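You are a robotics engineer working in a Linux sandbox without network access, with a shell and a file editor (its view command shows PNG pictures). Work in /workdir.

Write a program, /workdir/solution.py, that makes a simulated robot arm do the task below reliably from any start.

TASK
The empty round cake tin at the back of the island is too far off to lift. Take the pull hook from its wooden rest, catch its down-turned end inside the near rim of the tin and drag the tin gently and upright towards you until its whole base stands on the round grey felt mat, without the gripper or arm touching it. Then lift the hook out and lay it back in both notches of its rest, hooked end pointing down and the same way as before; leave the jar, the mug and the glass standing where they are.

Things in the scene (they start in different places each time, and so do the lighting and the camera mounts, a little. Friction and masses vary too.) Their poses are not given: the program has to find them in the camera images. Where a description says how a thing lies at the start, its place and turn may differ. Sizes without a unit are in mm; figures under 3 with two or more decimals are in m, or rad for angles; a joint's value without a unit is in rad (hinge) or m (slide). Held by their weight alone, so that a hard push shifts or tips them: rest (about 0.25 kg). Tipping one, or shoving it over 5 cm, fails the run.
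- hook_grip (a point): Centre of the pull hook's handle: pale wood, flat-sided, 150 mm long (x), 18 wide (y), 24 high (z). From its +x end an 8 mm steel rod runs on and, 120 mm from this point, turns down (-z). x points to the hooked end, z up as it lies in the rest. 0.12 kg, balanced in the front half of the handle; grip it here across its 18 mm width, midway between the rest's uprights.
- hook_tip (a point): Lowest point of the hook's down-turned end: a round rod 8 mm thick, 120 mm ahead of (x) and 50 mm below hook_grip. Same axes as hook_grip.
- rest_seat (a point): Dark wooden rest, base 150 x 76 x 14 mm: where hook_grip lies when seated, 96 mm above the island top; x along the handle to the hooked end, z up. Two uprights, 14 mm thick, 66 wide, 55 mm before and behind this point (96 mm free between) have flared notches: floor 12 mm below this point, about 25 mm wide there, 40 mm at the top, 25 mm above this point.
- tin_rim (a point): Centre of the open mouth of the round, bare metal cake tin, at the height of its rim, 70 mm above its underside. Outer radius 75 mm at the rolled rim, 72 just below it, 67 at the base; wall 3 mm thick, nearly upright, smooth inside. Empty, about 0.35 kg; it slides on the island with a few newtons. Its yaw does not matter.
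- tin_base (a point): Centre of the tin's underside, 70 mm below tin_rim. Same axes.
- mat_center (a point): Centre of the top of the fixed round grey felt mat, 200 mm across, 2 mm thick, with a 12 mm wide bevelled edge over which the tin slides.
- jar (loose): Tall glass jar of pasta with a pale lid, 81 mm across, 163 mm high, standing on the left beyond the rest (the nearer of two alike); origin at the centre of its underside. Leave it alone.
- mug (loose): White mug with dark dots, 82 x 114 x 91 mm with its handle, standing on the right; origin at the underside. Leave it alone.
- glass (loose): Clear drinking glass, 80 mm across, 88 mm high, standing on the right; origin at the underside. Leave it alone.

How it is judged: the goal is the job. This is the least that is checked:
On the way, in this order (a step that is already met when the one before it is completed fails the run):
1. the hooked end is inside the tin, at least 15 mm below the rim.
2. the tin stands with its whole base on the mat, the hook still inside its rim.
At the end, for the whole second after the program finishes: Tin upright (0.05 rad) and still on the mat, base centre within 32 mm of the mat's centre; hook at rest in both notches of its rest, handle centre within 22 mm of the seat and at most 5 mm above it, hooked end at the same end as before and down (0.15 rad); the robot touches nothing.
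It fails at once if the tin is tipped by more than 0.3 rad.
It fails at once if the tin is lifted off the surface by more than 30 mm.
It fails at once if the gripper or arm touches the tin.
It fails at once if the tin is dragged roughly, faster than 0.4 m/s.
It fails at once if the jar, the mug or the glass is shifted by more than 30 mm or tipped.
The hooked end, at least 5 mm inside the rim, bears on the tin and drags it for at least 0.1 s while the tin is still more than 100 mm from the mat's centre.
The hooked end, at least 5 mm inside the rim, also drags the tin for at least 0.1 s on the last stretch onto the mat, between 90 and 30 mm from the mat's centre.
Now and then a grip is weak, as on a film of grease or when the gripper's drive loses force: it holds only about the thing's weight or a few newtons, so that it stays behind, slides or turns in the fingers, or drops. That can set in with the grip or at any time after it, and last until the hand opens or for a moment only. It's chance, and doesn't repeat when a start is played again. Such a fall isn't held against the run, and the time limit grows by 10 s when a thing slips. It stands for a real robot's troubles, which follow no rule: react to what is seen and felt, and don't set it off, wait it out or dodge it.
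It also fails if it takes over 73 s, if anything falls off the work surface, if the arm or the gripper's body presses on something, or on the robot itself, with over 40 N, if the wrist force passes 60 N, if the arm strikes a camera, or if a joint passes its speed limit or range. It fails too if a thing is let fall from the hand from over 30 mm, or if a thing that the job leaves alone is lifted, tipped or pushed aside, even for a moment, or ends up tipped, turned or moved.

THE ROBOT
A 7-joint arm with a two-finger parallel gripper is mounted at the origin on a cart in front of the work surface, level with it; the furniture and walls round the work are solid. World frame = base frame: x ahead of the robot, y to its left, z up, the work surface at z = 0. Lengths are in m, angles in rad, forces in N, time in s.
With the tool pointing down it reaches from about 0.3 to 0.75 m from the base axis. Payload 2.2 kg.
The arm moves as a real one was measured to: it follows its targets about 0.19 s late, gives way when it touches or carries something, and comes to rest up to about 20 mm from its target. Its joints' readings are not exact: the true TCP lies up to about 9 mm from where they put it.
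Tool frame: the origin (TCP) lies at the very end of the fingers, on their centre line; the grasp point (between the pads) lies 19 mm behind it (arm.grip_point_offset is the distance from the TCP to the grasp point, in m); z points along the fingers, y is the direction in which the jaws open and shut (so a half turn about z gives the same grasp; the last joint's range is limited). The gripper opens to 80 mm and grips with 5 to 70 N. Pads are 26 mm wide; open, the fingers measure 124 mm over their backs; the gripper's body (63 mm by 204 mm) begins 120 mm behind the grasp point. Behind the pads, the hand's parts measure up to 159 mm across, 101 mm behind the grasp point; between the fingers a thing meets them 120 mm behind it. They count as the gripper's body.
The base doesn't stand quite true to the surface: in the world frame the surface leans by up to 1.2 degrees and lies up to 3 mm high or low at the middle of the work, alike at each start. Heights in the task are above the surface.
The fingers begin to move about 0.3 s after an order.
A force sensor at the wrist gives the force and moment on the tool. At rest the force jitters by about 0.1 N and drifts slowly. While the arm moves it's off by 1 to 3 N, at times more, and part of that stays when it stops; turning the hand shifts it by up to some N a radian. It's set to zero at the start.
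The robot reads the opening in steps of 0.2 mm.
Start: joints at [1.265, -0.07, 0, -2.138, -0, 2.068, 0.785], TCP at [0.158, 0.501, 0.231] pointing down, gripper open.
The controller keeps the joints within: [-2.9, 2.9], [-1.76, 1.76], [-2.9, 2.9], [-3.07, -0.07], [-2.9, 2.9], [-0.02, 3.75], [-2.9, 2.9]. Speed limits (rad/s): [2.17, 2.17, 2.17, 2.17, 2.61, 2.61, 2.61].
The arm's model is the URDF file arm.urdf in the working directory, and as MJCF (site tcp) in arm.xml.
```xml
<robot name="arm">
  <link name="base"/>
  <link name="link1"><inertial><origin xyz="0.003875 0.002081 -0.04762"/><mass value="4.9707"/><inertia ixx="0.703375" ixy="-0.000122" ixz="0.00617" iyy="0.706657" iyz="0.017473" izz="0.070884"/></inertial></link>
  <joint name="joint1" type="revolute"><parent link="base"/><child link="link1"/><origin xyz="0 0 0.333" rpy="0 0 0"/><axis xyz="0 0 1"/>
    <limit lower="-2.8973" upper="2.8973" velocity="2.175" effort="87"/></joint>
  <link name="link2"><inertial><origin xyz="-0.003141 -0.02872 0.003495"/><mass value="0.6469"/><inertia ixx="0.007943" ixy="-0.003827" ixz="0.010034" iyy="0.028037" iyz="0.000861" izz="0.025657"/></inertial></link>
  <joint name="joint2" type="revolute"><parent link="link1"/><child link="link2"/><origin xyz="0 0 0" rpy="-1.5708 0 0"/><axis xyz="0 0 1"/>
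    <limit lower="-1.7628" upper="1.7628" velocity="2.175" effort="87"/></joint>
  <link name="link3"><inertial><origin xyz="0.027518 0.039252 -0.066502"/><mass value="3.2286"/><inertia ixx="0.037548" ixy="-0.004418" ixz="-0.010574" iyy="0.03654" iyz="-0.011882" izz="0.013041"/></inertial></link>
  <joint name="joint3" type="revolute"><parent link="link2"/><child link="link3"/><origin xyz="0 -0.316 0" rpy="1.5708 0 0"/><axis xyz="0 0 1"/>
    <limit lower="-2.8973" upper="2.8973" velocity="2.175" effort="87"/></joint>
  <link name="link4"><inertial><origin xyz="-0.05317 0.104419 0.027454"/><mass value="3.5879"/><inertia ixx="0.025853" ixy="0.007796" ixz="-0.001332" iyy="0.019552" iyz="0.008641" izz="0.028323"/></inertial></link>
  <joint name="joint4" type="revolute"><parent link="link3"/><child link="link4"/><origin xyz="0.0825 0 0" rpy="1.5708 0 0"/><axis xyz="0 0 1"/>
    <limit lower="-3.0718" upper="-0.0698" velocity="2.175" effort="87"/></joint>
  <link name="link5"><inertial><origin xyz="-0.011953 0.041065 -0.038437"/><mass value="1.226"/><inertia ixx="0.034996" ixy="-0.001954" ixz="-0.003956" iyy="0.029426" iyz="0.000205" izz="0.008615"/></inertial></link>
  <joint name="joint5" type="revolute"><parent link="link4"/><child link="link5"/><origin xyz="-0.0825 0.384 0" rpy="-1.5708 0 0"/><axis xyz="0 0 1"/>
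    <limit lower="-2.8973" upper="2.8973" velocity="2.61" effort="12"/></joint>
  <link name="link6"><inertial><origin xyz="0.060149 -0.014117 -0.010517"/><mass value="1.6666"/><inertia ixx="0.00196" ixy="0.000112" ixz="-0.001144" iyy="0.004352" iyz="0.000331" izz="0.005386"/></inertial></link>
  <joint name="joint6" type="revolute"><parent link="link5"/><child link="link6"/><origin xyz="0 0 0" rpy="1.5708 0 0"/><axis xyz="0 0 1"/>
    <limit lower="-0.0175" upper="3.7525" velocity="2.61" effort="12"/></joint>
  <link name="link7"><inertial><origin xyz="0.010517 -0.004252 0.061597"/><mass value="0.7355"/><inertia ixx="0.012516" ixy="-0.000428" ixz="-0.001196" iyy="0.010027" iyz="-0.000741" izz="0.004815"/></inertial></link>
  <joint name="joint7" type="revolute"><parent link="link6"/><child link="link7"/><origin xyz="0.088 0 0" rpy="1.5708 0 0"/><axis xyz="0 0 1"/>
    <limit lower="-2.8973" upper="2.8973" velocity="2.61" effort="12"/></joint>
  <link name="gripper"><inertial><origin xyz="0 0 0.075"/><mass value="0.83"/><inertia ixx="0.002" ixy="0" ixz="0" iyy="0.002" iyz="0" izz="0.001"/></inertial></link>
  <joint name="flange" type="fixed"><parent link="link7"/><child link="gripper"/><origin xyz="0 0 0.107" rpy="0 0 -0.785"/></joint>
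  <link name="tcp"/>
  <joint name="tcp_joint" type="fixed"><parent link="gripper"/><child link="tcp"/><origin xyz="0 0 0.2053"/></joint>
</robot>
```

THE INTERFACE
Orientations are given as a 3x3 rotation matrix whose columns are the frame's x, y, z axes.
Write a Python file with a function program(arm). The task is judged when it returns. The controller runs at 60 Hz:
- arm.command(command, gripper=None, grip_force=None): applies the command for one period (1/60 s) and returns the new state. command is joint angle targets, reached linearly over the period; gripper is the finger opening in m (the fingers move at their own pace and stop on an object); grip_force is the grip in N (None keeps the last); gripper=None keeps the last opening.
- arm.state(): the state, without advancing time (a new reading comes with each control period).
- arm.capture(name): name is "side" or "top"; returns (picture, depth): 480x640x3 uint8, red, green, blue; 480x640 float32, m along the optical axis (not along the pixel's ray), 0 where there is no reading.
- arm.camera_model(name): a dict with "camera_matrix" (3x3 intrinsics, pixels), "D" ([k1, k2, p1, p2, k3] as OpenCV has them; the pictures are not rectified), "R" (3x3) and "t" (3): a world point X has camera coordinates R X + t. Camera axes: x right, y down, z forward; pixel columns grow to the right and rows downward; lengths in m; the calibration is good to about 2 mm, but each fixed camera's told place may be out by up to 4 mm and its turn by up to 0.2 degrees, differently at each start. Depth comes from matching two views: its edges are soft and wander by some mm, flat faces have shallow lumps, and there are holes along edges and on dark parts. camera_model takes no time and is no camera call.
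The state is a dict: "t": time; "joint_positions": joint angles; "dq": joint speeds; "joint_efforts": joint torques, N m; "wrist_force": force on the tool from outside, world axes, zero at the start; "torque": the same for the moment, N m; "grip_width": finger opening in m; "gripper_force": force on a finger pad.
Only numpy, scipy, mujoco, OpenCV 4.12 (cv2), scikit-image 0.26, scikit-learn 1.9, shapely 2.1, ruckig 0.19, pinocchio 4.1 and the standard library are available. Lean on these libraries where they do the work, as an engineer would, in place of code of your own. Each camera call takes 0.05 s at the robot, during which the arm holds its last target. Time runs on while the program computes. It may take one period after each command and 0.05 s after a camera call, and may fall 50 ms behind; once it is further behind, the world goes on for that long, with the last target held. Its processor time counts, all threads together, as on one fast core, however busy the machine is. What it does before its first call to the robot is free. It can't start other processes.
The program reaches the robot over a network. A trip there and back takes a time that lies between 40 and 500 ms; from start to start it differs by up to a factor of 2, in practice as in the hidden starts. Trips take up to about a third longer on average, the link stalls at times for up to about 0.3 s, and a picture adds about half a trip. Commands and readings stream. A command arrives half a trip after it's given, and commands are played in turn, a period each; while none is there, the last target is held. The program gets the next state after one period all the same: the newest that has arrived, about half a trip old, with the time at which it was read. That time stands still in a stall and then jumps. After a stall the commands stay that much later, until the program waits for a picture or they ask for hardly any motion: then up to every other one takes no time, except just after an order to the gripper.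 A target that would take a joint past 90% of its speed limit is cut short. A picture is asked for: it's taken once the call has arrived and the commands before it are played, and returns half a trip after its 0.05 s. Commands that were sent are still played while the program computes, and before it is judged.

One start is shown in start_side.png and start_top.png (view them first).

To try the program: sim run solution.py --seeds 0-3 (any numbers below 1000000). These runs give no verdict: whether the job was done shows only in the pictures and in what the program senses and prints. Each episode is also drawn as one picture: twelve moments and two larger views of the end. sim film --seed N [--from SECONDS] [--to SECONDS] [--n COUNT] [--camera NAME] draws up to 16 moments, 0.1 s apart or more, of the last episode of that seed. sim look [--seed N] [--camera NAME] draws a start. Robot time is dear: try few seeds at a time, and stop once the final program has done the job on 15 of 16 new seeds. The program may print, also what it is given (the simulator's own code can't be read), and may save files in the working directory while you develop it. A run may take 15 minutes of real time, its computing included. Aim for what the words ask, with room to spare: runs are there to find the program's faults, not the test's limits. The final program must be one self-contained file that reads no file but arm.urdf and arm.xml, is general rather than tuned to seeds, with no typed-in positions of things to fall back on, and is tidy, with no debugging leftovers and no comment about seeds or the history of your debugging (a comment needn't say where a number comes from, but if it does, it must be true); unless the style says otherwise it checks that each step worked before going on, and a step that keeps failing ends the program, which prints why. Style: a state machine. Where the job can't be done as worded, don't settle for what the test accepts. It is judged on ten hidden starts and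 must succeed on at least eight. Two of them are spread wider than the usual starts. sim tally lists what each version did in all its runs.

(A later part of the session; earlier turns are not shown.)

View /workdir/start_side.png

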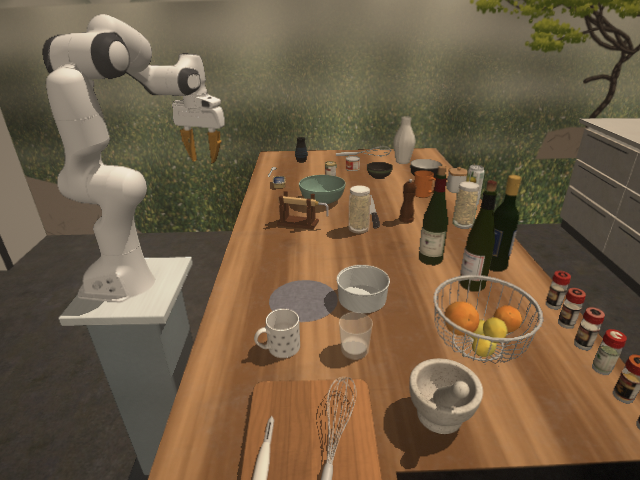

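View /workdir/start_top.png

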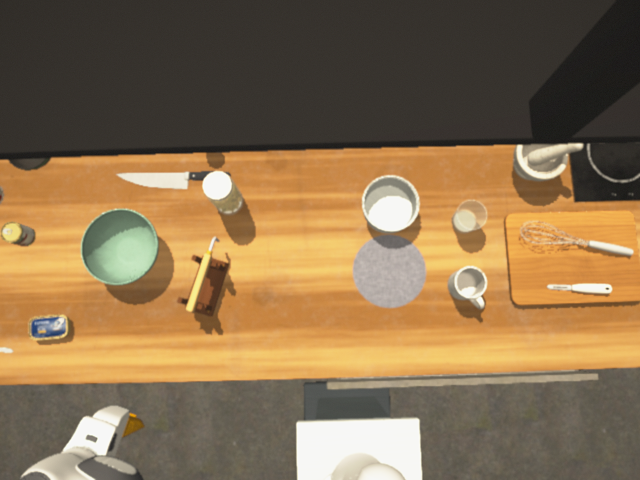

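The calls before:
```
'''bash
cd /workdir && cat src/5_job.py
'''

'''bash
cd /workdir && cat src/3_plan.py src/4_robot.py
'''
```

```text
# ---------------------------------------------------------------- the job

APPROACH = pose((0, 0, 0.052))      # from the grasp to where the fingertips are clear of the handle


def squared_hold(hand, hook, sideways):
    """The hook's pose in the hand once the jaws have squared it, across its height if sideways."""
    seen = inv(hand) @ hook
    quarters = 2 * np.rint((roll_of(seen) / (np.pi / 2) - sideways) / 2) + sideways
    return pose(seen[:3, 3] * [1, 0, 1], np.pi * (seen[0, 0] < 0), pitch_of(seen), quarters * np.pi / 2)


def on_its_side(hook):
    return abs(hook[2, 1]) > abs(hook[2, 2])


class Job:
    """Each state is a method that does one step, checks it, and returns the next state.

    survey -> pick -> close -> lift -> carry_to_tin -> insert -> drag -> unhook -> carry_to_rest
    -> seat -> release -> withdraw -> locate -> done.
    A hook that has slipped goes through set_down, release, withdraw and locate back to pick. One
    that has fallen over is stood up first, by way of carry_to_rest, seat and turn_over.
    """

    def __init__(self, arm, model):
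        self.arm, self.robot = arm, Robot(arm, model)
        self.cameras = {name: Camera(arm.camera_model(name)) for name in ("top", "side")}
        self.tries, self.deadline = Counter(), TIME_LIMIT
        self.heights = self.mat = self.tin = self.tin_offset = None
        self.course = []            # where the tin is still to be dragged to
        self.seat_pose = None       # of the hook when it lies in its rest
        self.hook = None            # as last seen, or as it was when last in the hand
        self.hook_seen = True       # False while that pose is only expected
        self.grasp = None           # the hand's pose when it last closed
        self.placing = None         # the hand's pose that is to put the hook in its rest
        self.hold = None            # the hook's pose in the hand's frame
        self.slip = np.zeros(3)     # how it has moved from there
        self.slack = False          # the present grip is known to have lost its force
        self.centred = False        # the fingers' sideways error has been felt out

    def run(self):
        state = self.survey
        while state:
            state = state()

    def retry(self, why, state):
        """Note a failed step and go on with the state that repairs it."""
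        self.tries[why] += 1
        print(f"{self.robot.state['t']:.1f} s: {why}")
        if self.tries[why] >= MAX_TRIES:
            raise Abort(f"{why}, {MAX_TRIES} times")
        return state

    def slipped(self, why, state):
        self.deadline = TIME_LIMIT + SLIP_BONUS
        return self.retry(why, state)

    # ---- looking and checking

    def look(self, name):
        view = View(self.cameras[name], *self.arm.capture(name))
        self.robot.state = self.arm.state()
        return view

    def obstacles(self, with_tin=True):
        return Obstacles(self.heights, self.seat_pose, self.tin if with_tin else None)

    def route(self, goal, hold=None, lowest=CARRY_HEIGHT):
        """A clear path within the arm's reach, for the open hand or for the hand with the hook."""
        points = hand_points(OPENING) if hold is None else loaded_points(hold)
        for path in self.obstacles().routes(self.robot.aim, goal, points, lowest):
            if self.robot.joint_path(path[::3]) is not None:
                return path
        raise Abort("there is no clear way for the hand")

    def tin_to_mat(self):
        return norm(self.tin - self.mat)

    def hook_upright(self):
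        return self.hold[2, 2] > 0.5

    def hook_lost(self):
        return self.robot.state["grip_width"] < 0.010

    def grip_slackened(self):
        return not self.slack and self.robot.state["gripper_force"] < GRIP_FORCE / 3

    def watch(self, force, moment=np.inf):
        """Stop condition for moves with the hook: a touch, or a grip that is gone or has slackened."""
        touched = self.robot.feels(force, moment)
        return lambda: touched() or self.hook_lost() or self.grip_slackened()

    def track_tin(self, side, top=None):
        """Update the tin's place from whichever camera sees enough of it. Returns whether one did."""
        centre, score = find_tin([side], self.tin - self.tin_offset)
        centre += self.tin_offset
        if top or score < 0.5:
            from_above = find_tin([top or self.look("top")], self.tin)
            if from_above[1] > min(score, 0.6):
                centre, score = from_above
        if score > 0.35:
            self.tin = centre
        return score > 0.35

    def track_rest(self, top):
        rest = find_rest(top, self.seat_pose)
        if rest is not None:
            moved = inv(at_height(self.seat_pose, 0)) @ rest
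            if norm(moved[:3, 3]) > 0.006 or turn_of(moved) > 0.07:
                self.seat_pose = at_height(rest, SEAT_HEIGHT)

    def check_hold(self):
        """Look at the tin and the held hook. Returns the state that repairs a slip, or None."""
        for _ in range(2):
            side, hand = self.look("side"), self.robot.hand
            self.track_tin(side)
            if self.hook_lost():
                return self.slipped("the hook is out of the hand", self.release)
            slip, score = find_slip(side, hand, self.hold)
            self.slip = slip if score > 0.85 else self.slip
            self.hook = hand @ slip_pose(self.slip) @ self.hold
            if score > 0.85 and (abs(slip) < [0.15, 0.016, 0.014]).all():
                if not self.grip_slackened():
                    return None
                self.slack = True
                aloft = hand[2, 3] > CARRY_HEIGHT - 0.015
                return self.slipped("the grip has slackened", self.carry_to_rest if aloft else self.set_down)
        return self.slipped("the hook has slipped in the fingers", self.set_down)

    def carry(self, goal):
        """Carry the hook to a hand pose, looking at it on the way. Returns a repair state or None."""
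        for _ in range(MAX_TRIES):
            path = self.route(goal, self.hold)
            legs = np.linspace(0, len(path) - 1, 2 + int(path_length(path)[-1] / CARRY_STEP)).astype(int)
            for first, last in zip(legs, legs[1:]):
                arrived = self.robot.follow(path[first:last + 1], 0.2, self.watch(6, 0.5), 0.005)
                repair = self.check_hold()
                if repair:
                    return repair
                if not arrived:
                    self.robot.move(shifted(path[first], (0, 0, 0.02)), 0.1)
                    break
            else:
                return None
        raise Abort("the hook keeps touching something while it is carried")

    # ---- the states of an undisturbed run

    def survey(self):
        """Find the island top, the mat, the tin, the hook and everything that is in the way."""
        self.robot.tick(gripper=OPENING)
        frames = {name: self.arm.capture(name) for name in self.cameras}
        surfaces = [camera.level(frames[name][1]) for name, camera in self.cameras.items()]
        mats, mat_scores = zip(*(find_mat(View(self.cameras[name], *frames[name])) for name in frames))
        if mat_scores[0] < 0.5:
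            return self.resurvey("the mat was not found")
        # The cameras' told places are a little off: both are shifted to agree on where the mat is.
        agree = mat_scores[1] > 0.5 and norm(mats[0] - mats[1]) < 0.03
        self.mat = np.average(mats, 0, (0.6, 0.4 * agree))
        for camera, mat in zip(self.cameras.values(), mats):
            camera.from_surface = camera.from_surface @ pose((*(mat - self.mat) * agree, 0))
        self.robot.surface = pose(np.mean(surfaces, 0)[:3, 3], pitch=np.mean([pitch_of(s) for s in surfaces]),
                                  roll=np.mean([roll_of(s) for s in surfaces]))
        top, side = (View(self.cameras[name], *frames[name]) for name in frames)

        self.tin, tin_score = find_tin([top, side])
        if tin_score < 0.35:
            return self.resurvey("the tin was not found")
        from_above, score = find_tin([top], self.tin, 0.02)
        self.tin = from_above if score > 0.45 else self.tin
        self.tin_offset = self.tin - find_tin([side], self.tin, 0.02)[0]
        hook, score = find_hook(top, side)
        if score < 1.4 or abs(hook[2, 3] - SEAT_HEIGHT) > 0.015:
            return self.resurvey("the hook was not found in its rest")
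        self.hook = self.seat_pose = pose((*hook[:2, 3], SEAT_HEIGHT), yaw_of(hook))
        self.heights = bystanders(top, side, self.tin, self.seat_pose)
        return self.pick

    def resurvey(self, why):
        self.cameras = {name: Camera(self.arm.camera_model(name)) for name in self.cameras}
        return self.retry(why, self.survey)

    def choose_grasp(self):
        """A hand pose across the handle, at its centre and square to it if there is room for that,
        and the opening to come in with."""
        sideways = on_its_side(self.hook)
        jaws = self.hook[:3, 2 if sideways else 1]
        up = unit(np.array([0, 0, 1]) - jaws[2] * jaws)
        obstacles, level, options = self.obstacles(), np.eye(4), []
        for along, side, lean, opening in lattice((0, -0.012, 0.012, -0.024, 0.024, -0.04, 0.04, -0.058),
                                                  (1, -1), (1, 0.5, 0), (OPENING, NARROW_OPENING)):
            level[:3] = np.c_[np.cross(side * jaws, up), side * jaws, up, apply(self.hook, (along, 0, 0))]
            facing = np.sign(level[:3, 0] @ self.hook[:3, 0])
            hand = level @ pose(pitch=lean * np.clip(facing * pitch_of(self.hook), -0.4, 0.4))
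            hand = at_height(hand, max(hand[2, 3], FINGER_OVERHANG + (0.004 if opening == OPENING else 0.008)))
            room = obstacles.clearance(np.array([hand, hand @ APPROACH]), hand_points(opening)).min()
            if room > 0.005:
                cost = abs(along) - 5 * min(room, 0.022) - 0.001 * facing - 0.01 * lean - 2 * opening
                options.append((cost, hand, opening))
        dead_ends = set()
        for _, hand, opening in sorted(options, key=lambda option: option[0]):
            hold = squared_hold(hand, self.hook, sideways)
            facing = hold[0, 0] > 0
            if facing not in dead_ends and self.robot.reaches(hand, hand @ APPROACH, at_height(hand, CARRY_HEIGHT)):
                centred = pose(hold[:3, 3] * [0, 0, 1], yaw_of(hold), roll=roll_of(hold))
                if hold[2, 2] > 0.5 or self.righting_pose(centred) is not None:
                    return hand, opening
                dead_ends.add(facing)
        raise Abort("the hook lies where the hand cannot take it")

    def pick(self):
        """Bring the open fingers round the handle."""
        robot = self.robot
        grasp, opening = self.choose_grasp()
        robot.tick(gripper=opening)
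        low = grasp[2, 3] < FINGER_OVERHANG + 0.012
        if not robot.follow(self.route(grasp @ APPROACH, lowest=0.17), 0.35, robot.feels(15)):
            raise Abort("the hand ran into something on its way to the hook")
        if low:
            self.touch_island(grasp)
            arrived = robot.hand[2, 3] < grasp[2, 3] + 0.008 and robot.move(grasp, 0.1, tolerance=0.002)
        else:
            arrived = robot.move(grasp, 0.1, robot.feels(6), 0.002)
        if not arrived and norm(robot.hand[:3, 3] - grasp[:3, 3]) > 0.008:
            return self.retry("a finger met something beside the handle", self.release)
        if not self.centred:
            # The handle's offset between the fingers is the error of the arm against the cameras.
            error = robot.feel_offset(opening, 2 * HANDLE_HALF[1]) + (inv(grasp) @ robot.hand)[1, 3]
            robot.surface = robot.surface @ pose(error * grasp[:3, 1])
            robot.move(grasp, 0.05, tolerance=0.002)
            self.centred = True
        return self.close

    def touch_island(self, grasp):
        """Feel for the island with the fingertips, and correct the arm's idea of its height."""
        robot = self.robot
        if not robot.move(at_height(grasp, FINGER_OVERHANG - 0.014), 0.04, robot.feels(3)):
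            error = apply(robot.hand, lattice([-0.013, 0.013], [0], [-FINGER_OVERHANG]))[:, 2].min()
            if error < 0.011:
                robot.surface = robot.surface @ pose((0, 0, error))

    def close(self):
        """Grip, and work out the hold: the jaws square the handle, and their gap tells which way."""
        for attempt in range(2):
            if attempt:
                self.robot.grip(NARROW_OPENING)
            width = self.robot.grip(0.0, GRIP_FORCE)
            self.grasp, sideways = self.robot.hand, width > 0.0195
            if 0.013 < width < 0.025 and (self.hook_seen or sideways == on_its_side(self.hook)):
                break
        else:
            return self.retry("the fingers did not close flat on the handle", self.release)
        self.hold = squared_hold(self.grasp, self.hook, sideways)
        self.slip, self.slack, self.robot.payload = np.zeros(3), False, HOOK_WEIGHT
        return self.lift

    def lift(self):
        """Lift a little, see that the hook has come along, and lift it clear."""
        robot = self.robot
        doubtful = not (self.hook_seen and self.seated(self.hook) and self.hook_upright())
        for height in (robot.aim[2, 3] + 0.02, max(CARRY_HEIGHT, robot.aim[2, 3] + 0.05)):
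            robot.move(at_height(robot.aim, height), 0.14, self.watch(10), 0.006)
            repair = self.check_hold()
            if repair:
                return repair
        if doubtful:
            self.check_hooked_end()
            self.accept_slide()
        if abs(self.hold[0, 3]) > 0.026 or abs(pitch_of(self.hold)) > 0.45:
            return self.retry("the hook is held awkwardly", self.set_down)
        return self.carry_to_tin if self.hook_upright() and self.tin_to_mat() > ON_MAT else self.carry_to_rest

    def check_hooked_end(self):
        """Now that it is in the open, see which of the two possible ways the hooked end points."""
        top, side = self.look("top"), self.look("side")
        turns = (np.eye(4), pose(roll=np.pi))
        scores = [fit_hook(top, side, self.hook @ turn, (0.003, 0.002, 0.002, 0.02, 0.02, 0.03), 5, 90)[1]
                  for turn in turns]
        turn = turns[int(scores[1] > scores[0] + 0.02)]
        self.hold, self.hook = self.hold @ turn, self.hook @ turn

    def accept_slide(self):
        """Take a small slide along the handle, as last seen, into the hold."""
        if abs(self.slip[1]) > 0.005:
            self.hold = slip_pose(self.slip * [0, 1, 0]) @ self.hold
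            self.slip[1] = 0

    def hand_for_tip(self, tip, yaw, height):
        """The hand pose that holds the hook level, with its hooked end over the point tip."""
        return pose((*tip, height), yaw) @ pose(-HOOK_BEND) @ inv(self.hold)

    def carry_to_tin(self):
        """Choose the tin's course and a yaw of the hook that has room all along it, and go there."""
< truncated lines 295-303 >
...-pulls @ [np.cos(yaw), np.sin(yaw)]).max()
            cramped = max(0.33 - norm(last[:2, 3]), 0) + max(norm(first[:2, 3]) - 0.7, 0)
            if room > 0.01 and skew < MAX_SKEW - 0.1:
                options.append((skew ** 2 + 2 * yaw ** 2 - 100 * min(room, 0.04) + 30 * cramped, first, last))
        for _, first, last in sorted(options, key=lambda option: option[0]):
            above = shifted(first, (0, 0, CARRY_HEIGHT - DRAG_HEIGHT))
            if self.robot.reaches(above, first, last):
                return self.carry(above) or self.insert
        raise Abort("there is no room to drag the tin to the mat")

    def insert(self):
        """Lower the hooked end into the tin, a little way from the wall."""
        robot = self.robot
        self.track_rest(self.look("top"))
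        above = robot.aim
        robot.move(shifted(above, (0, 0, DRAG_HEIGHT - CARRY_HEIGHT)), 0.09, self.watch(4, 0.25), 0.002)
        repair = self.check_hold()
        if repair:
            return repair
        tip = apply(self.hook, HOOK_TIP)
        if tip[2] > TIN_HEIGHT - 0.015 or norm(tip[:2] - self.tin) > TIP_ON_WALL + 0.008:
            robot.move(above, 0.1)
            return self.retry("the hooked end did not go into the tin", self.carry_to_tin)
        return self.drag

    def drag(self):
        """Pull the tin one step along its course."""
        robot, before = self.robot, self.tin
        pull, left = unit(self.course[0] - self.tin), norm(self.course[0] - self.tin)
        level = robot.aim @ self.hold
        if np.arccos(-pull @ unit(level[:2, 0])) > MAX_SKEW:
            return self.unhook
        lead = (apply(robot.hand @ self.hold, HOOK_TIP)[:2] - self.tin) @ pull
        lead = min(lead, TIP_ON_WALL + 0.015) if lead > TIP_ON_WALL - 0.012 else TIP_ON_WALL
        goal = self.tin + pull * (lead + left / np.ceil(left / DRAG_STEP - 0.1))
        robot.move(self.hand_for_tip(goal, yaw_of(level), DRAG_HEIGHT), 0.07, self.watch(10))
        # Where the tin must be if it has followed; the cameras correct this if they can see it.
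        reach = (apply(robot.hand @ self.hold, HOOK_TIP)[:2] - self.tin) @ pull
        self.tin = self.tin + pull * max(reach - lead, 0)
        repair = self.check_hold()
        if repair:
            return repair
        if norm(self.course[0] - self.tin) < CENTRED * len(self.course):
            self.course.pop(0)
            return self.drag if self.course else self.unhook
        if norm(apply(self.hook, HOOK_TIP)[:2] - self.tin) > TIP_ON_WALL + 0.025:
            return self.retry("the tin did not follow the hook", self.unhook)
        if norm(self.tin - before) < 0.005:
            return self.retry("the tin did not move", self.drag)
        return self.drag

    def unhook(self):
        """Ease the hooked end off the wall and lift it out."""
        robot = self.robot
        tip = apply(robot.aim @ self.hold, HOOK_TIP)[:2]
        free = robot.aim[:3, 3] + [*unit(self.tin - tip) * 0.02, 0]
        above = shifted(robot.aim, free - robot.aim[:3, 3] + [0, 0, CARRY_HEIGHT - DRAG_HEIGHT])
        robot.follow(bent_path(robot.aim, above, [free]), 0.1, self.watch(6))
        repair = self.check_hold()
        if repair:
            return repair
        self.track_rest(self.look("top"))
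        return self.carry_to_tin if self.tin_to_mat() > ON_MAT else self.carry_to_rest

    def clear_seat(self):
        """The seat, moved a little along the rest if the hooked end would come down on the tin."""
        seats = self.seat_pose @ pose(lattice((0, -0.004, -0.008, -0.012, 0.005), [0], [0]))
        return seats[np.minimum(off_wall(apply(seats, [HOOK_TIP])[:, 0], self.tin), 0.012).argmax()]

    def righting_pose(self, hold):
        """The hand pose that lays a hook that is not held upright in the notches, rolled towards upright
        as far as the room beside the rest allows, so that it falls on its next face. None if there is none."""
        obstacles, roll, body = self.obstacles(), roll_of(hold), hand_points(OPENING)
        seat = self.clear_seat() if hold[0, 0] > 0 else self.seat_pose @ pose(yaw=np.pi)
        for tilt, way in lattice((1.3, 1.15, 1.0, 0.9), (-1, 1) if abs(roll) > 2.5 else [np.sign(roll)]):
            hand = shifted(seat, (0, 0, 0.004)) @ pose(roll=roll - way * tilt) @ inv(hold)
            above = shifted(hand, (0, 0, CARRY_HEIGHT - SEAT_HEIGHT))
            room = min(obstacles.clearance(bent_path(self.unrolled(above), above), loaded_points(hold)).min(),
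                       obstacles.clearance(np.array([hand, hand @ APPROACH]), body).min())
            off_island = apply(hand, body)[:, 2].min()
            if room > 0.015 and off_island > 0.025 and self.robot.reaches(hand, above, hand @ APPROACH):
                return hand
        return None

    @staticmethod
    def unrolled(hand):
        return pose(hand[:3, 3] + [0, 0, 0.02], yaw_of(hand))

    def carry_to_rest(self):
        """Bring the hook over its notches, rolled towards upright if it is not held so."""
        self.accept_slide()
        self.placing = self.clear_seat() @ inv(self.hold) if self.hook_upright() else self.righting_pose(self.hold)
        if self.placing is None:
            return self.retry("the hook cannot be turned upright as it is held", self.set_down)
        above = shifted(self.placing, (0, 0, CARRY_HEIGHT - SEAT_HEIGHT))
        if self.hook_upright():
            return self.carry(above) or self.seat
        repair = self.carry(self.unrolled(above))
        if repair:
            return repair
        self.robot.move(above, 0.25, self.hook_lost)
        return self.slipped("the hook is out of the hand", self.release) if self.hook_lost() else self.seat

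    def seat(self):
        """Lower the handle into the notches."""
        robot, upright = self.robot, self.hook_upright()
        above = robot.aim
        robot.move(shifted(self.placing, (0, 0, -0.001)), 0.05, self.watch(3, 0.35 if upright else 0.6), 0.003)
        if self.hook_lost():
            return self.slipped("the hook is out of the hand", self.release)
        if robot.hand[2, 3] - self.placing[2, 3] < 0.014:
            return self.release if upright else self.turn_over
        repair = self.check_hold() if upright else None
        if repair:
            return repair
        robot.move(above, 0.1)
        self.look_past_hand()
        return self.retry("the handle did not go into the notches", self.carry_to_rest)

    def look_past_hand(self):
        """Take the hook aside, so that the rest can be found again from above."""
        aside = pose((0.42, self.seat_pose[1, 3] - 0.3, CARRY_HEIGHT + 0.02))
        self.robot.follow(self.route(aside, self.hold), 0.25)
        self.track_rest(self.look("top"))

    def let_go(self):
        """Open the fingers; a rolled hand also backs off along them and turns upright."""
        robot = self.robot
        if robot.grip(OPENING) < NARROW_OPENING:
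            raise Abort("the fingers did not open")
        robot.payload = 0.0
        if abs(robot.aim[2, 1]) > 0.1:
            clear = robot.aim @ APPROACH
            upright = pose((*robot.aim[:2, 3], max(clear[2, 3], CARRY_HEIGHT + 0.02)), yaw_of(clear))
            robot.move(clear, 0.18, tolerance=0.01)
            robot.follow(bent_path(clear, upright, [(*clear[:2, 3], upright[2, 3])]), 0.3, tolerance=0.01)

    def turn_over(self):
        """Let a rolled hook fall flat in the notches, and take it from there if work is left."""
        placed = self.placing @ self.hold
        self.hook = pose((*placed[:2, 3], SEAT_HEIGHT), yaw_of(placed),
                         roll=np.rint(roll_of(placed) / (np.pi / 2)) * np.pi / 2)
        self.hook_seen = False
        self.let_go()
        if self.seated(self.hook) and self.tin_to_mat() < ON_MAT:
            return self.withdraw
        return self.pick

    def release(self):
        self.let_go()
        return self.withdraw

    def withdraw(self):
        """Take the hand back towards the robot, out of the top camera's way."""
        robot = self.robot
        if robot.state["t"] > self.deadline - 7:
            robot.move(shifted(robot.aim, (0, 0, 0.05)), 0.2, tolerance=0.02)
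            raise Abort("there is no time left to look at the result")
        park = pose((0.19, 0.27, 0.23), split_turn(robot.aim)[0].clip(-0.4, 2.6))
        robot.follow(self.route(park, lowest=0.2), 0.35, tolerance=0.02)
        return self.locate

    def seated(self, hook):
        error = inv(self.seat_pose) @ hook
        return (abs(error[:3, 3]) < [0.017, 0.009, 0.008]).all() and turn_of(error) < 0.2

    def locate(self):
        """Find the hook, the rest and the tin again and see what is left to do."""
        top, side = self.look("top"), self.look("side")
        hook, score = find_hook(top, side)
        if not self.track_tin(side, top) or score < 1.3:
            return self.retry("the tin or the hook was not found", self.locate)
        self.hook, self.hook_seen = hook, True
        self.track_rest(top)
        if self.seated(hook) and self.tin_to_mat() < ON_MAT:
            print(f"done: tin {1000 * self.tin_to_mat():.0f} mm from the mat's centre, "
                  f"hook {1000 * norm((hook - self.seat_pose)[:3, 3]):.0f} mm from its seat")
            return None
        off_flat = (roll_of(hook) + np.pi / 4) % (np.pi / 2) - np.pi / 4
        if self.seated(hook):
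            self.hook = pose((*hook[:2, 3], SEAT_HEIGHT), yaw_of(hook))
        elif abs(off_flat) < 0.25:
            self.hook = hook @ pose(roll=-off_flat)
        return self.retry("the hook has to be taken again", self.pick)

    # ---- after a slip

    def set_down(self):
        """Lower a hook that has moved in the fingers onto what is beneath it, to take it afresh."""
        robot = self.robot
        pivot = apply(inv(self.hook), robot.hand[:3, 3])
        at_rest = inv(self.seat_pose) @ self.hook
        aligned = np.cos(self.heading() - yaw_of(self.seat_pose)) > 0.98
        if norm((robot.hand - self.grasp)[:3, 3]) < 0.03:
            path = bent_path(robot.aim, self.grasp)
        elif aligned and (abs(at_rest[:2, 3]) < [0.04, 0.012]).all() and abs(pivot[0]) < 0.03:
            goal = apply(self.seat_pose @ pose(roll=roll_of(self.hold)), pivot)
            path = bent_path(robot.aim, shifted(robot.aim, goal - robot.aim[:3, 3]))
        else:
            path = self.onto_rim(pivot)
            if path is None:
                path = self.onto_island(pivot)
        if path is not None and not robot.follow(path, 0.08, robot.feels(3.5)):
            robot.grip(0.0, PIVOT_GRIP_FORCE)
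            nearest = norm(path[:, :3, 3] - robot.aim[:3, 3], axis=1).argmin()
            remainder = np.concatenate([robot.aim[None], path[nearest + 1:]])
            if len(remainder) > 3 and not self.hook_lost():
                robot.follow(remainder, 0.08, robot.feels(9))
        return self.release

    def onto_rim(self, pivot):
        """Path that leaves the rod on the tin's rim and the handle's far end on the island.
        None if the hooked end is not in the tin, or the hand has no room for that."""
        robot, front = self.robot, apply(self.hook, [HOOK_BEND, HOOK_TIP])
        if norm(front[:, :2] - self.tin, axis=1).min() > TIN_RADIUS or front[1, 2] > TIN_HEIGHT + 0.02:
            return None
        heading = pose((*self.tin, 0), self.heading())
        sideways = np.clip((inv(heading) @ self.hook)[1, 3], -0.025, 0.025)
        rim = heading @ pose((-np.sqrt(TIN_RADIUS ** 2 - sideways ** 2), sideways, TIN_HEIGHT))
        lying = rim @ pose(pitch=-0.35) @ pose((-0.1, 0, ROD_RADIUS))
        goal = apply(lying, pivot)
        goal[2] = max(goal[2] - 0.003, FINGER_OVERHANG + 0.002)
        path = bent_path(robot.aim, shifted(robot.aim, goal - robot.aim[:3, 3]))
        roomy = self.obstacles().clearance(path, hand_points(OPENING)).min() > 0.012
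        return path if roomy and robot.reaches(path[-1]) else None

    def heading(self):
        """Yaw of the held hook, however far it has pitched."""
        return yaw_of(self.robot.hand) + np.pi * (self.hold[0, 0] < 0)

    def onto_island(self, pivot):
        """Go to the nearest free place and stand the hook on its end there. Returns the path on
        which the hand then swings it down about that end, or None if it has dropped meanwhile."""
        robot, obstacles = self.robot, self.obstacles()
        hook = pose(yaw=-self.heading()) @ self.hook
        pitch = np.arctan2(-hook[2, 0], hook[0, 0])
        end = HOOK_TIP if self.hook_upright() else HOOK_BEND - [0, 0, HANDLE_HALF[2]]
        flat = -np.arctan2(-end[2] - HANDLE_HALF[2], HOOK_BEND[0] + HANDLE_HALF[0])
        # A steeply hanging hook would fold the wrong way: the hand leans to bring its end forward.
        for lean in np.clip(pitch - 0.95, 0, (0.7, 0.45, 0)):
            swing = pose(pitch=np.linspace(pitch - lean, flat, 12)) @ pose(-end, roll=roll_of(self.hold))
            grip = apply(swing, [pivot])[:, 0]
            grip[:, 2] = np.maximum(np.minimum.accumulate(grip[:, 2]) - 0.003, FINGER_OVERHANG)
            hands = pose(grip, pitch=np.linspace(-lean, 0, 12)) @ pose(yaw=np.pi * (self.hold[0, 0] < 0))
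            swept = np.vstack([*apply(swing[::3], HOOK_POINTS[::2]), apply(swing[-1], hand_points(0.09)),
                               apply(hands[-1], hand_points(OPENING))])
            place = self.free_place(obstacles, swept, hands[[0, -1]])
            if place is not None:
                break
        else:
            raise Abort("there is no free place to put the hook down")
        path = self.route(shifted(place @ hands[0], (0, 0, 0.015)), inv(robot.hand) @ self.hook,
                          max(CARRY_HEIGHT, norm(end - pivot) + 0.025))
        robot.follow(path, 0.15, self.hook_lost)
        return None if self.hook_lost() else np.concatenate([robot.aim[None], place @ hands])

    def free_place(self, obstacles, swept, hands):
        """The nearest pose on the island that leaves the swept points clear and the hands in reach."""
        rows = lattice(np.arange(0.4, 0.75, 0.025), np.arange(-0.3, 0.45, 0.025), np.arange(-3, 4) * 0.35)
        places = pose(rows * [1, 1, 0], rows[:, 2])
        first, last = ((places @ hand)[:, :2, 3] for hand in hands)
        cost = (norm(first - self.robot.hand[:2, 3], axis=1)
                + 0.1 * (1 - np.cos(rows[:, 2] - self.heading())) + 0.03 * abs(rows[:, 2]))
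        usable = np.flatnonzero((last[:, 0] > 0.36) & (norm(last, axis=1) < 0.68))
        room = obstacles.clearance(places[usable], swept)
        order = np.argsort(cost[usable] - 20 * np.minimum(room, 0.03))
        for place in places[usable[order[room[order] > 0.01][:25]]]:
            if self.robot.reaches(*place @ hands):
                return place
        return None


def program(arm):
    try:
        Job(arm, mujoco.MjModel.from_xml_path("arm.xml")).run()
    except Abort as reason:
        print(f"stopped: {reason}")
```

```text
# ---------------------------------------------------------------- clearance and routes

HOOK_POINTS = np.vstack([lattice(np.linspace(-0.075, 0.075, 11), [-0.009, 0.009], [-0.012, 0.012]),
                         lattice([0.09, 0.105], [0], [-ROD_RADIUS]),
                         lattice([0.124], [0], np.linspace(0, -0.05, 5))])
CIRCLE = apply(pose(yaw=np.arange(24) * np.pi / 12), [(1, 0, 0)])[:, 0]
TIN_POINTS = CIRCLE * TIN_RADIUS + [0, 0, 0.04]


def hand_points(opening):
    """Points on the fingers, the gripper's body and the wrist, in the hand's frame."""
    def ends(half_width):
        return np.linspace(-half_width, half_width, 2 + int(half_width / 0.015))

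    return np.vstack([lattice([-0.013, 0.013], np.array([-1, 1]) * (opening / 2 + back), [z])
                      for z, back in ((-FINGER_OVERHANG, 0.01), (0.01, 0.018), (0.04, 0.024), (0.07, 0.035))]
                     + [lattice([-0.025, 0.025], ends(0.08), [0.101]),
                        lattice([-0.032, 0.032], ends(0.102), [0.12, 0.155, 0.19])]
                     + [CIRCLE[::2] * radius + [0, 0, z]
                        for radius, z in ((0.055, 0.22), (0.09, 0.29), (0.09, 0.35))])


def loaded_points(hold):
    """Points on the closed hand and the hook it holds, in the hand's frame."""
    return np.vstack([hand_points(2 * HANDLE_HALF[1]), apply(hold, HOOK_POINTS)])


def bent_path(start, goal, corners=(), spacing=0.01):
    """Evenly spaced poses from start through the corner points to goal, turning on the level part."""
    points = np.array([start[:3, 3], *corners, goal[:3, 3]])
    steps = np.diff(points, axis=0)
    (yaw_a, tilt_a), (yaw_b, tilt_b) = (split_turn(T) for T in (start, goal))
    level = norm(steps[:, :2], axis=1) + 1e-4 * (len(steps) == 1 or np.arange(len(steps)) == 1)
    turned = np.r_[0, np.cumsum(level)] / level.sum()
    turn = abs(yaw_b - yaw_a) + 2 * norm(tilt_b - tilt_a)
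    run = np.r_[0, np.cumsum(np.hypot(norm(steps, axis=1), 0.15 * turn * np.diff(turned)) + 1e-9)]
    stations = np.linspace(0, run[-1], 4 + int(run[-1] / spacing))
    share = np.interp(stations, run, turned)
    path = pose(np.transpose([np.interp(stations, run, axis) for axis in points.T]), yaw_a + share * (yaw_b - yaw_a))
    path[:, :3, :3] = path[:, :3, :3] @ Rotation.from_rotvec(tilt_a + share[:, None] * (tilt_b - tilt_a)).as_matrix()
    return path


def split_turn(hand):
    """A hand's yaw, counted so that the last joint stays within one turn, and its remaining tilt."""
    middle = np.arctan2(hand[1, 3], hand[0, 3]) + np.pi / 4
    yaw = middle + (yaw_of(hand) - middle + np.pi) % (2 * np.pi) - np.pi
    return yaw, Rotation.from_matrix((pose(yaw=-yaw) @ hand)[:3, :3]).as_rotvec()


def path_length(path):
    """Distance along a path at each of its poses, with turns counted as travel."""
    steps = np.diff(path, axis=0)
    turns = norm(steps[:, :3, :3], axis=(1, 2)) / np.sqrt(2)
    return np.r_[0, np.cumsum(np.hypot(norm(steps[:, :3, 3], axis=1), 0.15 * turns) + 1e-9)]


def covered(centre, half):
    """Map cells under a rectangle."""
    return (abs((GRID - centre[:2, 3]) @ centre[:2, :2]) < half).all(-1)


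def bystanders(top, side, tin, seat):
    """Height map of everything on the island but the tin, the rest and the hook."""
    # Depth is smeared across big steps: leave out the edge of what hangs overhead and hides the back
    # of the island from above, and the outlines in the side view that fills in that part.
    overhead = cv2.dilate((top.cloud[..., 2] > 0.45).astype(np.uint8), np.ones((21, 21))) > 0
    outlines = cv2.morphologyEx(side.depth, cv2.MORPH_GRADIENT, np.ones((3, 3))) > 0.035
    heights = np.zeros(GRID.shape[:2], np.float32)
    for view, smeared, nearest in ((top, overhead, 0.28), (side, outlines, 0.72)):
        x, _, z = np.moveaxis(view.cloud, -1, 0)
        points = view.cloud[~smeared & (x > nearest) & (x < GRID_X[-1]) & (z > 0.014) & (z < 0.45)]
        np.maximum.at(heights, cells(points), points[:, 2] + 0.012)
    heights = cv2.medianBlur(cv2.morphologyEx(heights, cv2.MORPH_CLOSE, np.ones((3, 3))), 3)
    heights[norm(GRID - tin, axis=-1) < TIN_RADIUS + 0.017] = 0
    heights[covered(seat, (0.095, 0.06)) | covered(seat @ pose((0.1, 0, 0)), (0.037, 0.03))] = 0
    standing = remove_small_objects(heights > 0, max_size=60)
    # Thin rims read low in places, so each cell takes the greatest height near it.
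    return cv2.dilate(heights * standing, np.ones((15, 15))) * standing


def off_wall(tip, tin):
    """Gap between the hook's upright end and the wall of the tin, inside it or outside."""
    return abs(norm(tip[..., :2] - tin, axis=-1) - (TIN_RADIUS - 0.004)) - 0.004 - ROD_RADIUS


class Obstacles:
    """Horizontal distance to the nearest thing, for every height above the island."""

    LEVEL = 0.005
    HEADROOM = 0.005

    def __init__(self, heights, seat, tin=None):
        self.heights, self.distances = heights.copy(), {}
        self.raise_to(REST_BASE_HEIGHT, covered(seat, REST_BASE_HALF))
        for x in (-UPRIGHT_X, UPRIGHT_X):
            self.raise_to(UPRIGHT_HEIGHT, covered(seat @ pose((x, 0, 0)), UPRIGHT_HALF))
        if tin is not None:
            self.raise_to(TIN_HEIGHT + 0.002, norm(GRID - tin, axis=-1) < TIN_RADIUS)

    def raise_to(self, height, where):
        self.heights[where] = np.maximum(self.heights[where], height)

    def clearance(self, poses, points):
        """For each pose, the least distance from its points to anything that is as high."""
        points = apply(poses, points)
        levels = np.clip(np.rint((points[..., 2] - self.HEADROOM) / self.LEVEL), 1, 60).astype(int)
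        rows, columns = cells(points)
        result = np.empty(levels.shape)
        for level in np.unique(levels):
            if level not in self.distances:
                free = (self.heights <= level * self.LEVEL).astype(np.uint8)
                self.distances[level] = np.minimum(cv2.distanceTransform(free, cv2.DIST_L2, 5) * CELL, 1)
            here = levels == level
            result[here] = self.distances[level][rows[here], columns[here]]
        return result.min(1)

    def tin_course(self, tin, mat, seated_tip):
        """The places to drag the tin to in turn. The last is the mat's centre, or a little beside it
        if the tin would stand too near something there, or under the end of the seated hook."""
        offsets = np.vstack([np.zeros(3), 0.006 * CIRCLE[::2], 0.012 * CIRCLE[::2]])
        places = pose(offsets + [*mat, 0])
        room = np.minimum(self.clearance(places, TIN_POINTS), off_wall(seated_tip, places[:, :2, 3]))
        goal = places[(np.minimum(room, 0.015) - 0.05 * norm(offsets, axis=1)).argmax()]
        start, across = pose((*tin, 0)), np.cross(unit(goal[:3, 3] - [*tin, 0]), [0, 0, 1])
        courses = [[]] + [[(start + goal)[:3, 3] / 2 + swerve * across] for swerve in (0.02, -0.02, 0.04, -0.04)]
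        rooms = [self.clearance(bent_path(start, goal, corners), TIN_POINTS).min() for corners in courses]
        if max(rooms) == 0:
            raise Abort("the tin's way to the mat is blocked")
        corners = courses[0 if rooms[0] > 0.006 else np.minimum(rooms, 0.012).argmax()]
        return [point[:2] for point in (*corners, goal[:3, 3])]

    def routes(self, start, goal, points, lowest):
        """Paths (up, across, down) that keep the hand's points clear of everything, short and low first."""
        a, b = start[:3, 3], goal[:3, 3]
        wanted = np.clip(self.clearance(np.array([start, goal]), points).min() - 0.004, 0.012, 0.03)
        middle = (a + b)[:2] / 2
        detours = [middle, middle + 0.06 * unit(middle)] + [
            end[:2] + offset for end in (a, b) for offset in lattice([-0.09, -0.03, 0.03], [-0.09, 0, 0.09])]
        options = [[(*a[:2], max(z, a[2])), (*via, max(z, min(a[2], b[2]))), (*b[:2], max(z, b[2]))]
                   for z in lowest + np.array([0, 0.04, 0.11, 0.18]) for via in detours if norm(via) > 0.31]
        options.sort(key=lambda corners: norm(np.diff([a, *corners, b], axis=0), axis=1).sum() + corners[1][2])
        for corners in options:
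            across = bent_path(at_height(start, corners[0][2]), at_height(goal, corners[2][2]), corners[1:2])
            if self.clearance(across, points).min() >= wanted:
                yield bent_path(start, goal, corners)


# ---------------------------------------------------------------- arm control

class Robot:
    """Cartesian moves of the hand. The arm is a soft spring about its joint targets, so these are
    offset by what it takes to overcome its friction, damping and inertia."""

    JOINT_STIFFNESS = np.diag([40.0, 30, 50, 25, 35, 25, 10])
    JOINT_DAMPING = np.diag([4.0, 6, 5, 5, 2.8, 2, 0.8])
    FLANGE_STIFFNESS = np.repeat([400.0, 15], 3)
    FLANGE_DAMPING = np.repeat([37.0, 2], 3)
    FRICTION = np.array([0.75, 1.12, 0.7, 0.92, 0.7, 0.84, 0.44])
    BIAS = np.array([-0.05, 0.6, 0, -1.05, 0.17, -0.28, 0.1])
    SAG = 4.0                           # weight at the flange that the controller does not carry, N
    WEIGHT_MOMENT = 2.2                 # on the wrist sensor per radian of tilt, N m
    LOWER = np.array([-2.8, -1.66, -2.8, -2.99, -2.8, 0.1, -2.8])
    UPPER = np.array([2.8, 1.66, 2.8, -0.5, 2.8, 3.62, 2.8])
    MOVING = [0, 1, 3, 4, 5, 6]         # the third joint stays put
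    TOP_JOINT_SPEED = 1.3

    def __init__(self, arm, model):
        self.arm, self.model, self.data = arm, model, mujoco.MjData(model)
        self.surface = np.eye(4)
        self.tcp_to_hand = pose((0, 0, -arm.grip_point_offset), roll=np.pi)
        self.state = arm.state()
        self.q = np.array(self.state["joint_positions"])
        self.command = self.q.copy()
        self.trim, self.push, self.payload = np.zeros(7), np.zeros(7), 0.0
        self.loads = deque([np.zeros(6)], maxlen=8)
        self.fresh = True

    def forward(self, q):
        self.data.qpos[:] = q
        mujoco.mj_kinematics(self.model, self.data)
        mujoco.mj_comPos(self.model, self.data)
        tcp = np.eye(4)
        tcp[:3] = np.c_[self.data.site_xmat[0].reshape(3, 3), self.data.site_xpos[0]]
        return tcp

    def jacobian(self, point):
        J = np.zeros((6, 7))
        mujoco.mj_jac(self.model, self.data, J[:3], J[3:], point, self.model.nbody - 1)
        return J

    def hand_at(self, q):
        return inv(self.surface) @ self.forward(q) @ self.tcp_to_hand

    @property
    def hand(self):
        return self.hand_at(self.state["joint_positions"])

    @property
    def aim(self):
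        return self.hand_at(self.q)

    @property
    def load(self):
        """Smoothed force and moment on the tool."""
        return np.mean(self.loads, 0)

    def joint_path(self, path, allowance=0.0):
        """Joint angles along a path that starts near the arm, or None if it is out of reach."""
        q, angles = self.q.copy(), []
        for tcp in self.surface @ path @ inv(self.tcp_to_hand):
            for _ in range(30):
                now = self.forward(q)
                error = np.r_[tcp[:3, 3] - now[:3, 3], cv2.Rodrigues(tcp[:3, :3] @ now[:3, :3].T)[0].ravel()]
                if norm(error) < 2e-5:
                    break
                J = self.jacobian(now[:3, 3])[:, self.MOVING]
                q[self.MOVING] += np.clip(np.linalg.solve(J.T @ J + 1e-5 * np.eye(6), J.T @ error), -0.2, 0.2)
            if norm(error) > 1e-3 or not self.within_range(q, allowance):
                return None
            angles.append(q.copy())
        return np.array(angles)

    def reaches(self, *hands):
        """Whether the arm can take each of these hand poses with its joints well within range."""
        for hand in hands:
            upright = pose(hand[:3, 3], yaw_of(hand))
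            angles = self.joint_path(np.vstack([bent_path(self.aim, upright, spacing=0.1),
                                                bent_path(upright, hand, spacing=0.1)]), np.inf)
            if angles is None or not self.within_range(angles[-1], -0.05):
                return False
        return True

    def within_range(self, q, allowance):
        return (q > self.LOWER - allowance).all() and (q < self.UPPER + allowance).all()

    def tick(self, **grip):
        """Send the present command for one period."""
        before = self.state["t"]
        self.state = self.arm.command(self.command, **grip)
        self.fresh = self.state["t"] > before
        if self.fresh:
            fingers = self.forward(self.state["joint_positions"])[:3, 2]
            own = self.WEIGHT_MOMENT * np.cross(fingers, [0, 0, -1])
            self.loads.append(np.r_[self.state["wrist_force"], self.state["torque"] - own])

    def servo(self, speed=np.zeros(7), acceleration=np.zeros(7), learn=0.0):
        """One period towards self.q; learn is the rate at which a lasting error is trimmed out."""
        self.forward(self.q)
        J = self.jacobian(self.data.xpos[-1])
        stiffness = self.JOINT_STIFFNESS + J.T * self.FLANGE_STIFFNESS @ J
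        damping = self.JOINT_DAMPING + J.T * self.FLANGE_DAMPING @ J
        inertia = np.zeros(7)
        mujoco.mj_forward(self.model, self.data)
        mujoco.mj_mulM(self.model, self.data, inertia, acceleration)
        error = self.q - self.state["joint_positions"]
        self.push += 0.25 * (np.tanh(error / 0.002 + speed / 0.01) - self.push)
        if self.fresh:
            self.trim = np.clip(self.trim + learn * stiffness @ error, -self.FRICTION, self.FRICTION)
        self.trim *= 1 - np.minimum(abs(speed) * DT / 0.1, 1)
        torque = (self.BIAS + (self.SAG + self.payload) * J[2] + self.trim
                  + 0.85 * self.FRICTION * self.push + damping @ speed + inertia)
        self.command = np.clip(self.q + np.linalg.solve(stiffness, torque), self.LOWER - 0.06, self.UPPER + 0.06)
        self.tick()

    def wait(self, seconds, **grip):
        for _ in range(round(seconds / DT)):
            self.tick(**grip)

    def halt(self):
        """Stay where the arm is, without pressing on what it has met."""
        self.q[self.MOVING] = np.asarray(self.state["joint_positions"])[self.MOVING]
        self.push[:] = 0
        for _ in range(15):
            self.servo()

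    def settle(self, tolerance, stop=None, seconds=1.2):
        """Come to rest at the target. Returns False if stop() cut it short."""
        for count in range(round(seconds / DT)):
            self.servo(learn=0.045 * (count > 6))
            if stop and stop():
                self.halt()
                return False
            error = inv(self.aim) @ self.hand
            if (count >= 4 and self.fresh and max(abs(self.state["dq"])) < 0.03
                    and max(norm(error[:3, 3]), 0.15 * turn_of(error)) < tolerance):
                break
        return True

    def follow(self, path, speed, stop=None, tolerance=0.004):
        """Move along a path at up to this speed. Returns False if stop() cut the move short."""
        angles = self.joint_path(path, 0.03)
        if angles is None:
            raise Abort(f"the hand cannot reach {path[-1, :3, 3].round(3)}")
        times = np.r_[0, np.cumsum(np.maximum(np.diff(path_length(path)) / speed,
                                              abs(np.diff(angles, axis=0)).max(1) / self.TOP_JOINT_SPEED))]
        pace = np.convolve(np.ones(3 + round(times[-1] / DT)), np.hanning(round((0.25 + 0.8 * speed) / DT)))
        targets = CubicSpline(times, angles)(times[-1] * np.cumsum(pace) / pace.sum())
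        targets = cv2.GaussianBlur(np.pad(targets, ((6, 6), (0, 0)), "edge"), (1, 13), 0,
                                   sigmaY=2.5, borderType=cv2.BORDER_REPLICATE)
        speeds = np.gradient(targets, DT, axis=0)
        for self.q, velocity, acceleration in zip(targets, speeds, np.gradient(speeds, DT, axis=0)):
            self.servo(velocity, acceleration)
            if stop and stop():
                self.halt()
                return False
        return self.settle(tolerance, stop)

    def move(self, goal, speed, stop=None, tolerance=0.004):
        return self.follow(bent_path(self.aim, goal), speed, stop, tolerance)

    def feels(self, force, moment=np.inf):
        """A stop condition: the load on the tool has changed this much from now."""
        start = self.load

        def stop():
            change = self.load - start
            return norm(change[:3]) > force or norm(change[3:]) > moment
        return stop

    def grip(self, opening, force=None):
        """Order the fingers, wait until they are there or have closed on something, and return their gap."""
        self.wait(0.45, gripper=opening, grip_force=force)
        widths = deque(maxlen=8)
        for _ in range(round(2 / DT)):
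            self.tick()
            width = self.state["grip_width"]
            if self.fresh:
                widths.append(width)
            there = abs(width - opening) < 0.003 or (opening < width and self.state["gripper_force"] > 2)
            if there and len(widths) == widths.maxlen and np.ptp(widths) < 0.0005:
                break
        return width

    def feel_offset(self, opening, thickness):
        """Close slowly until a finger meets the handle. Returns the handle's offset along the jaws."""
        self.wait(0.15)
        start, along = self.load[3:], (self.surface @ self.hand)[:3, 0]
        closing = np.arange(opening - 0.004, thickness + 0.004, -0.025 * DT)
        for order in np.r_[closing, np.full(round(0.5 / DT), closing[-1])]:
            self.tick(gripper=order)
            moment = (np.mean(list(self.loads)[-3:], 0)[3:] - start) @ along
            if abs(moment) > 0.04:
                width = self.state["grip_width"] + 0.001
                self.tick(gripper=width + 0.002)
                return np.sign(moment) * max(width - thickness, 0) / 2
        return 0.0
```

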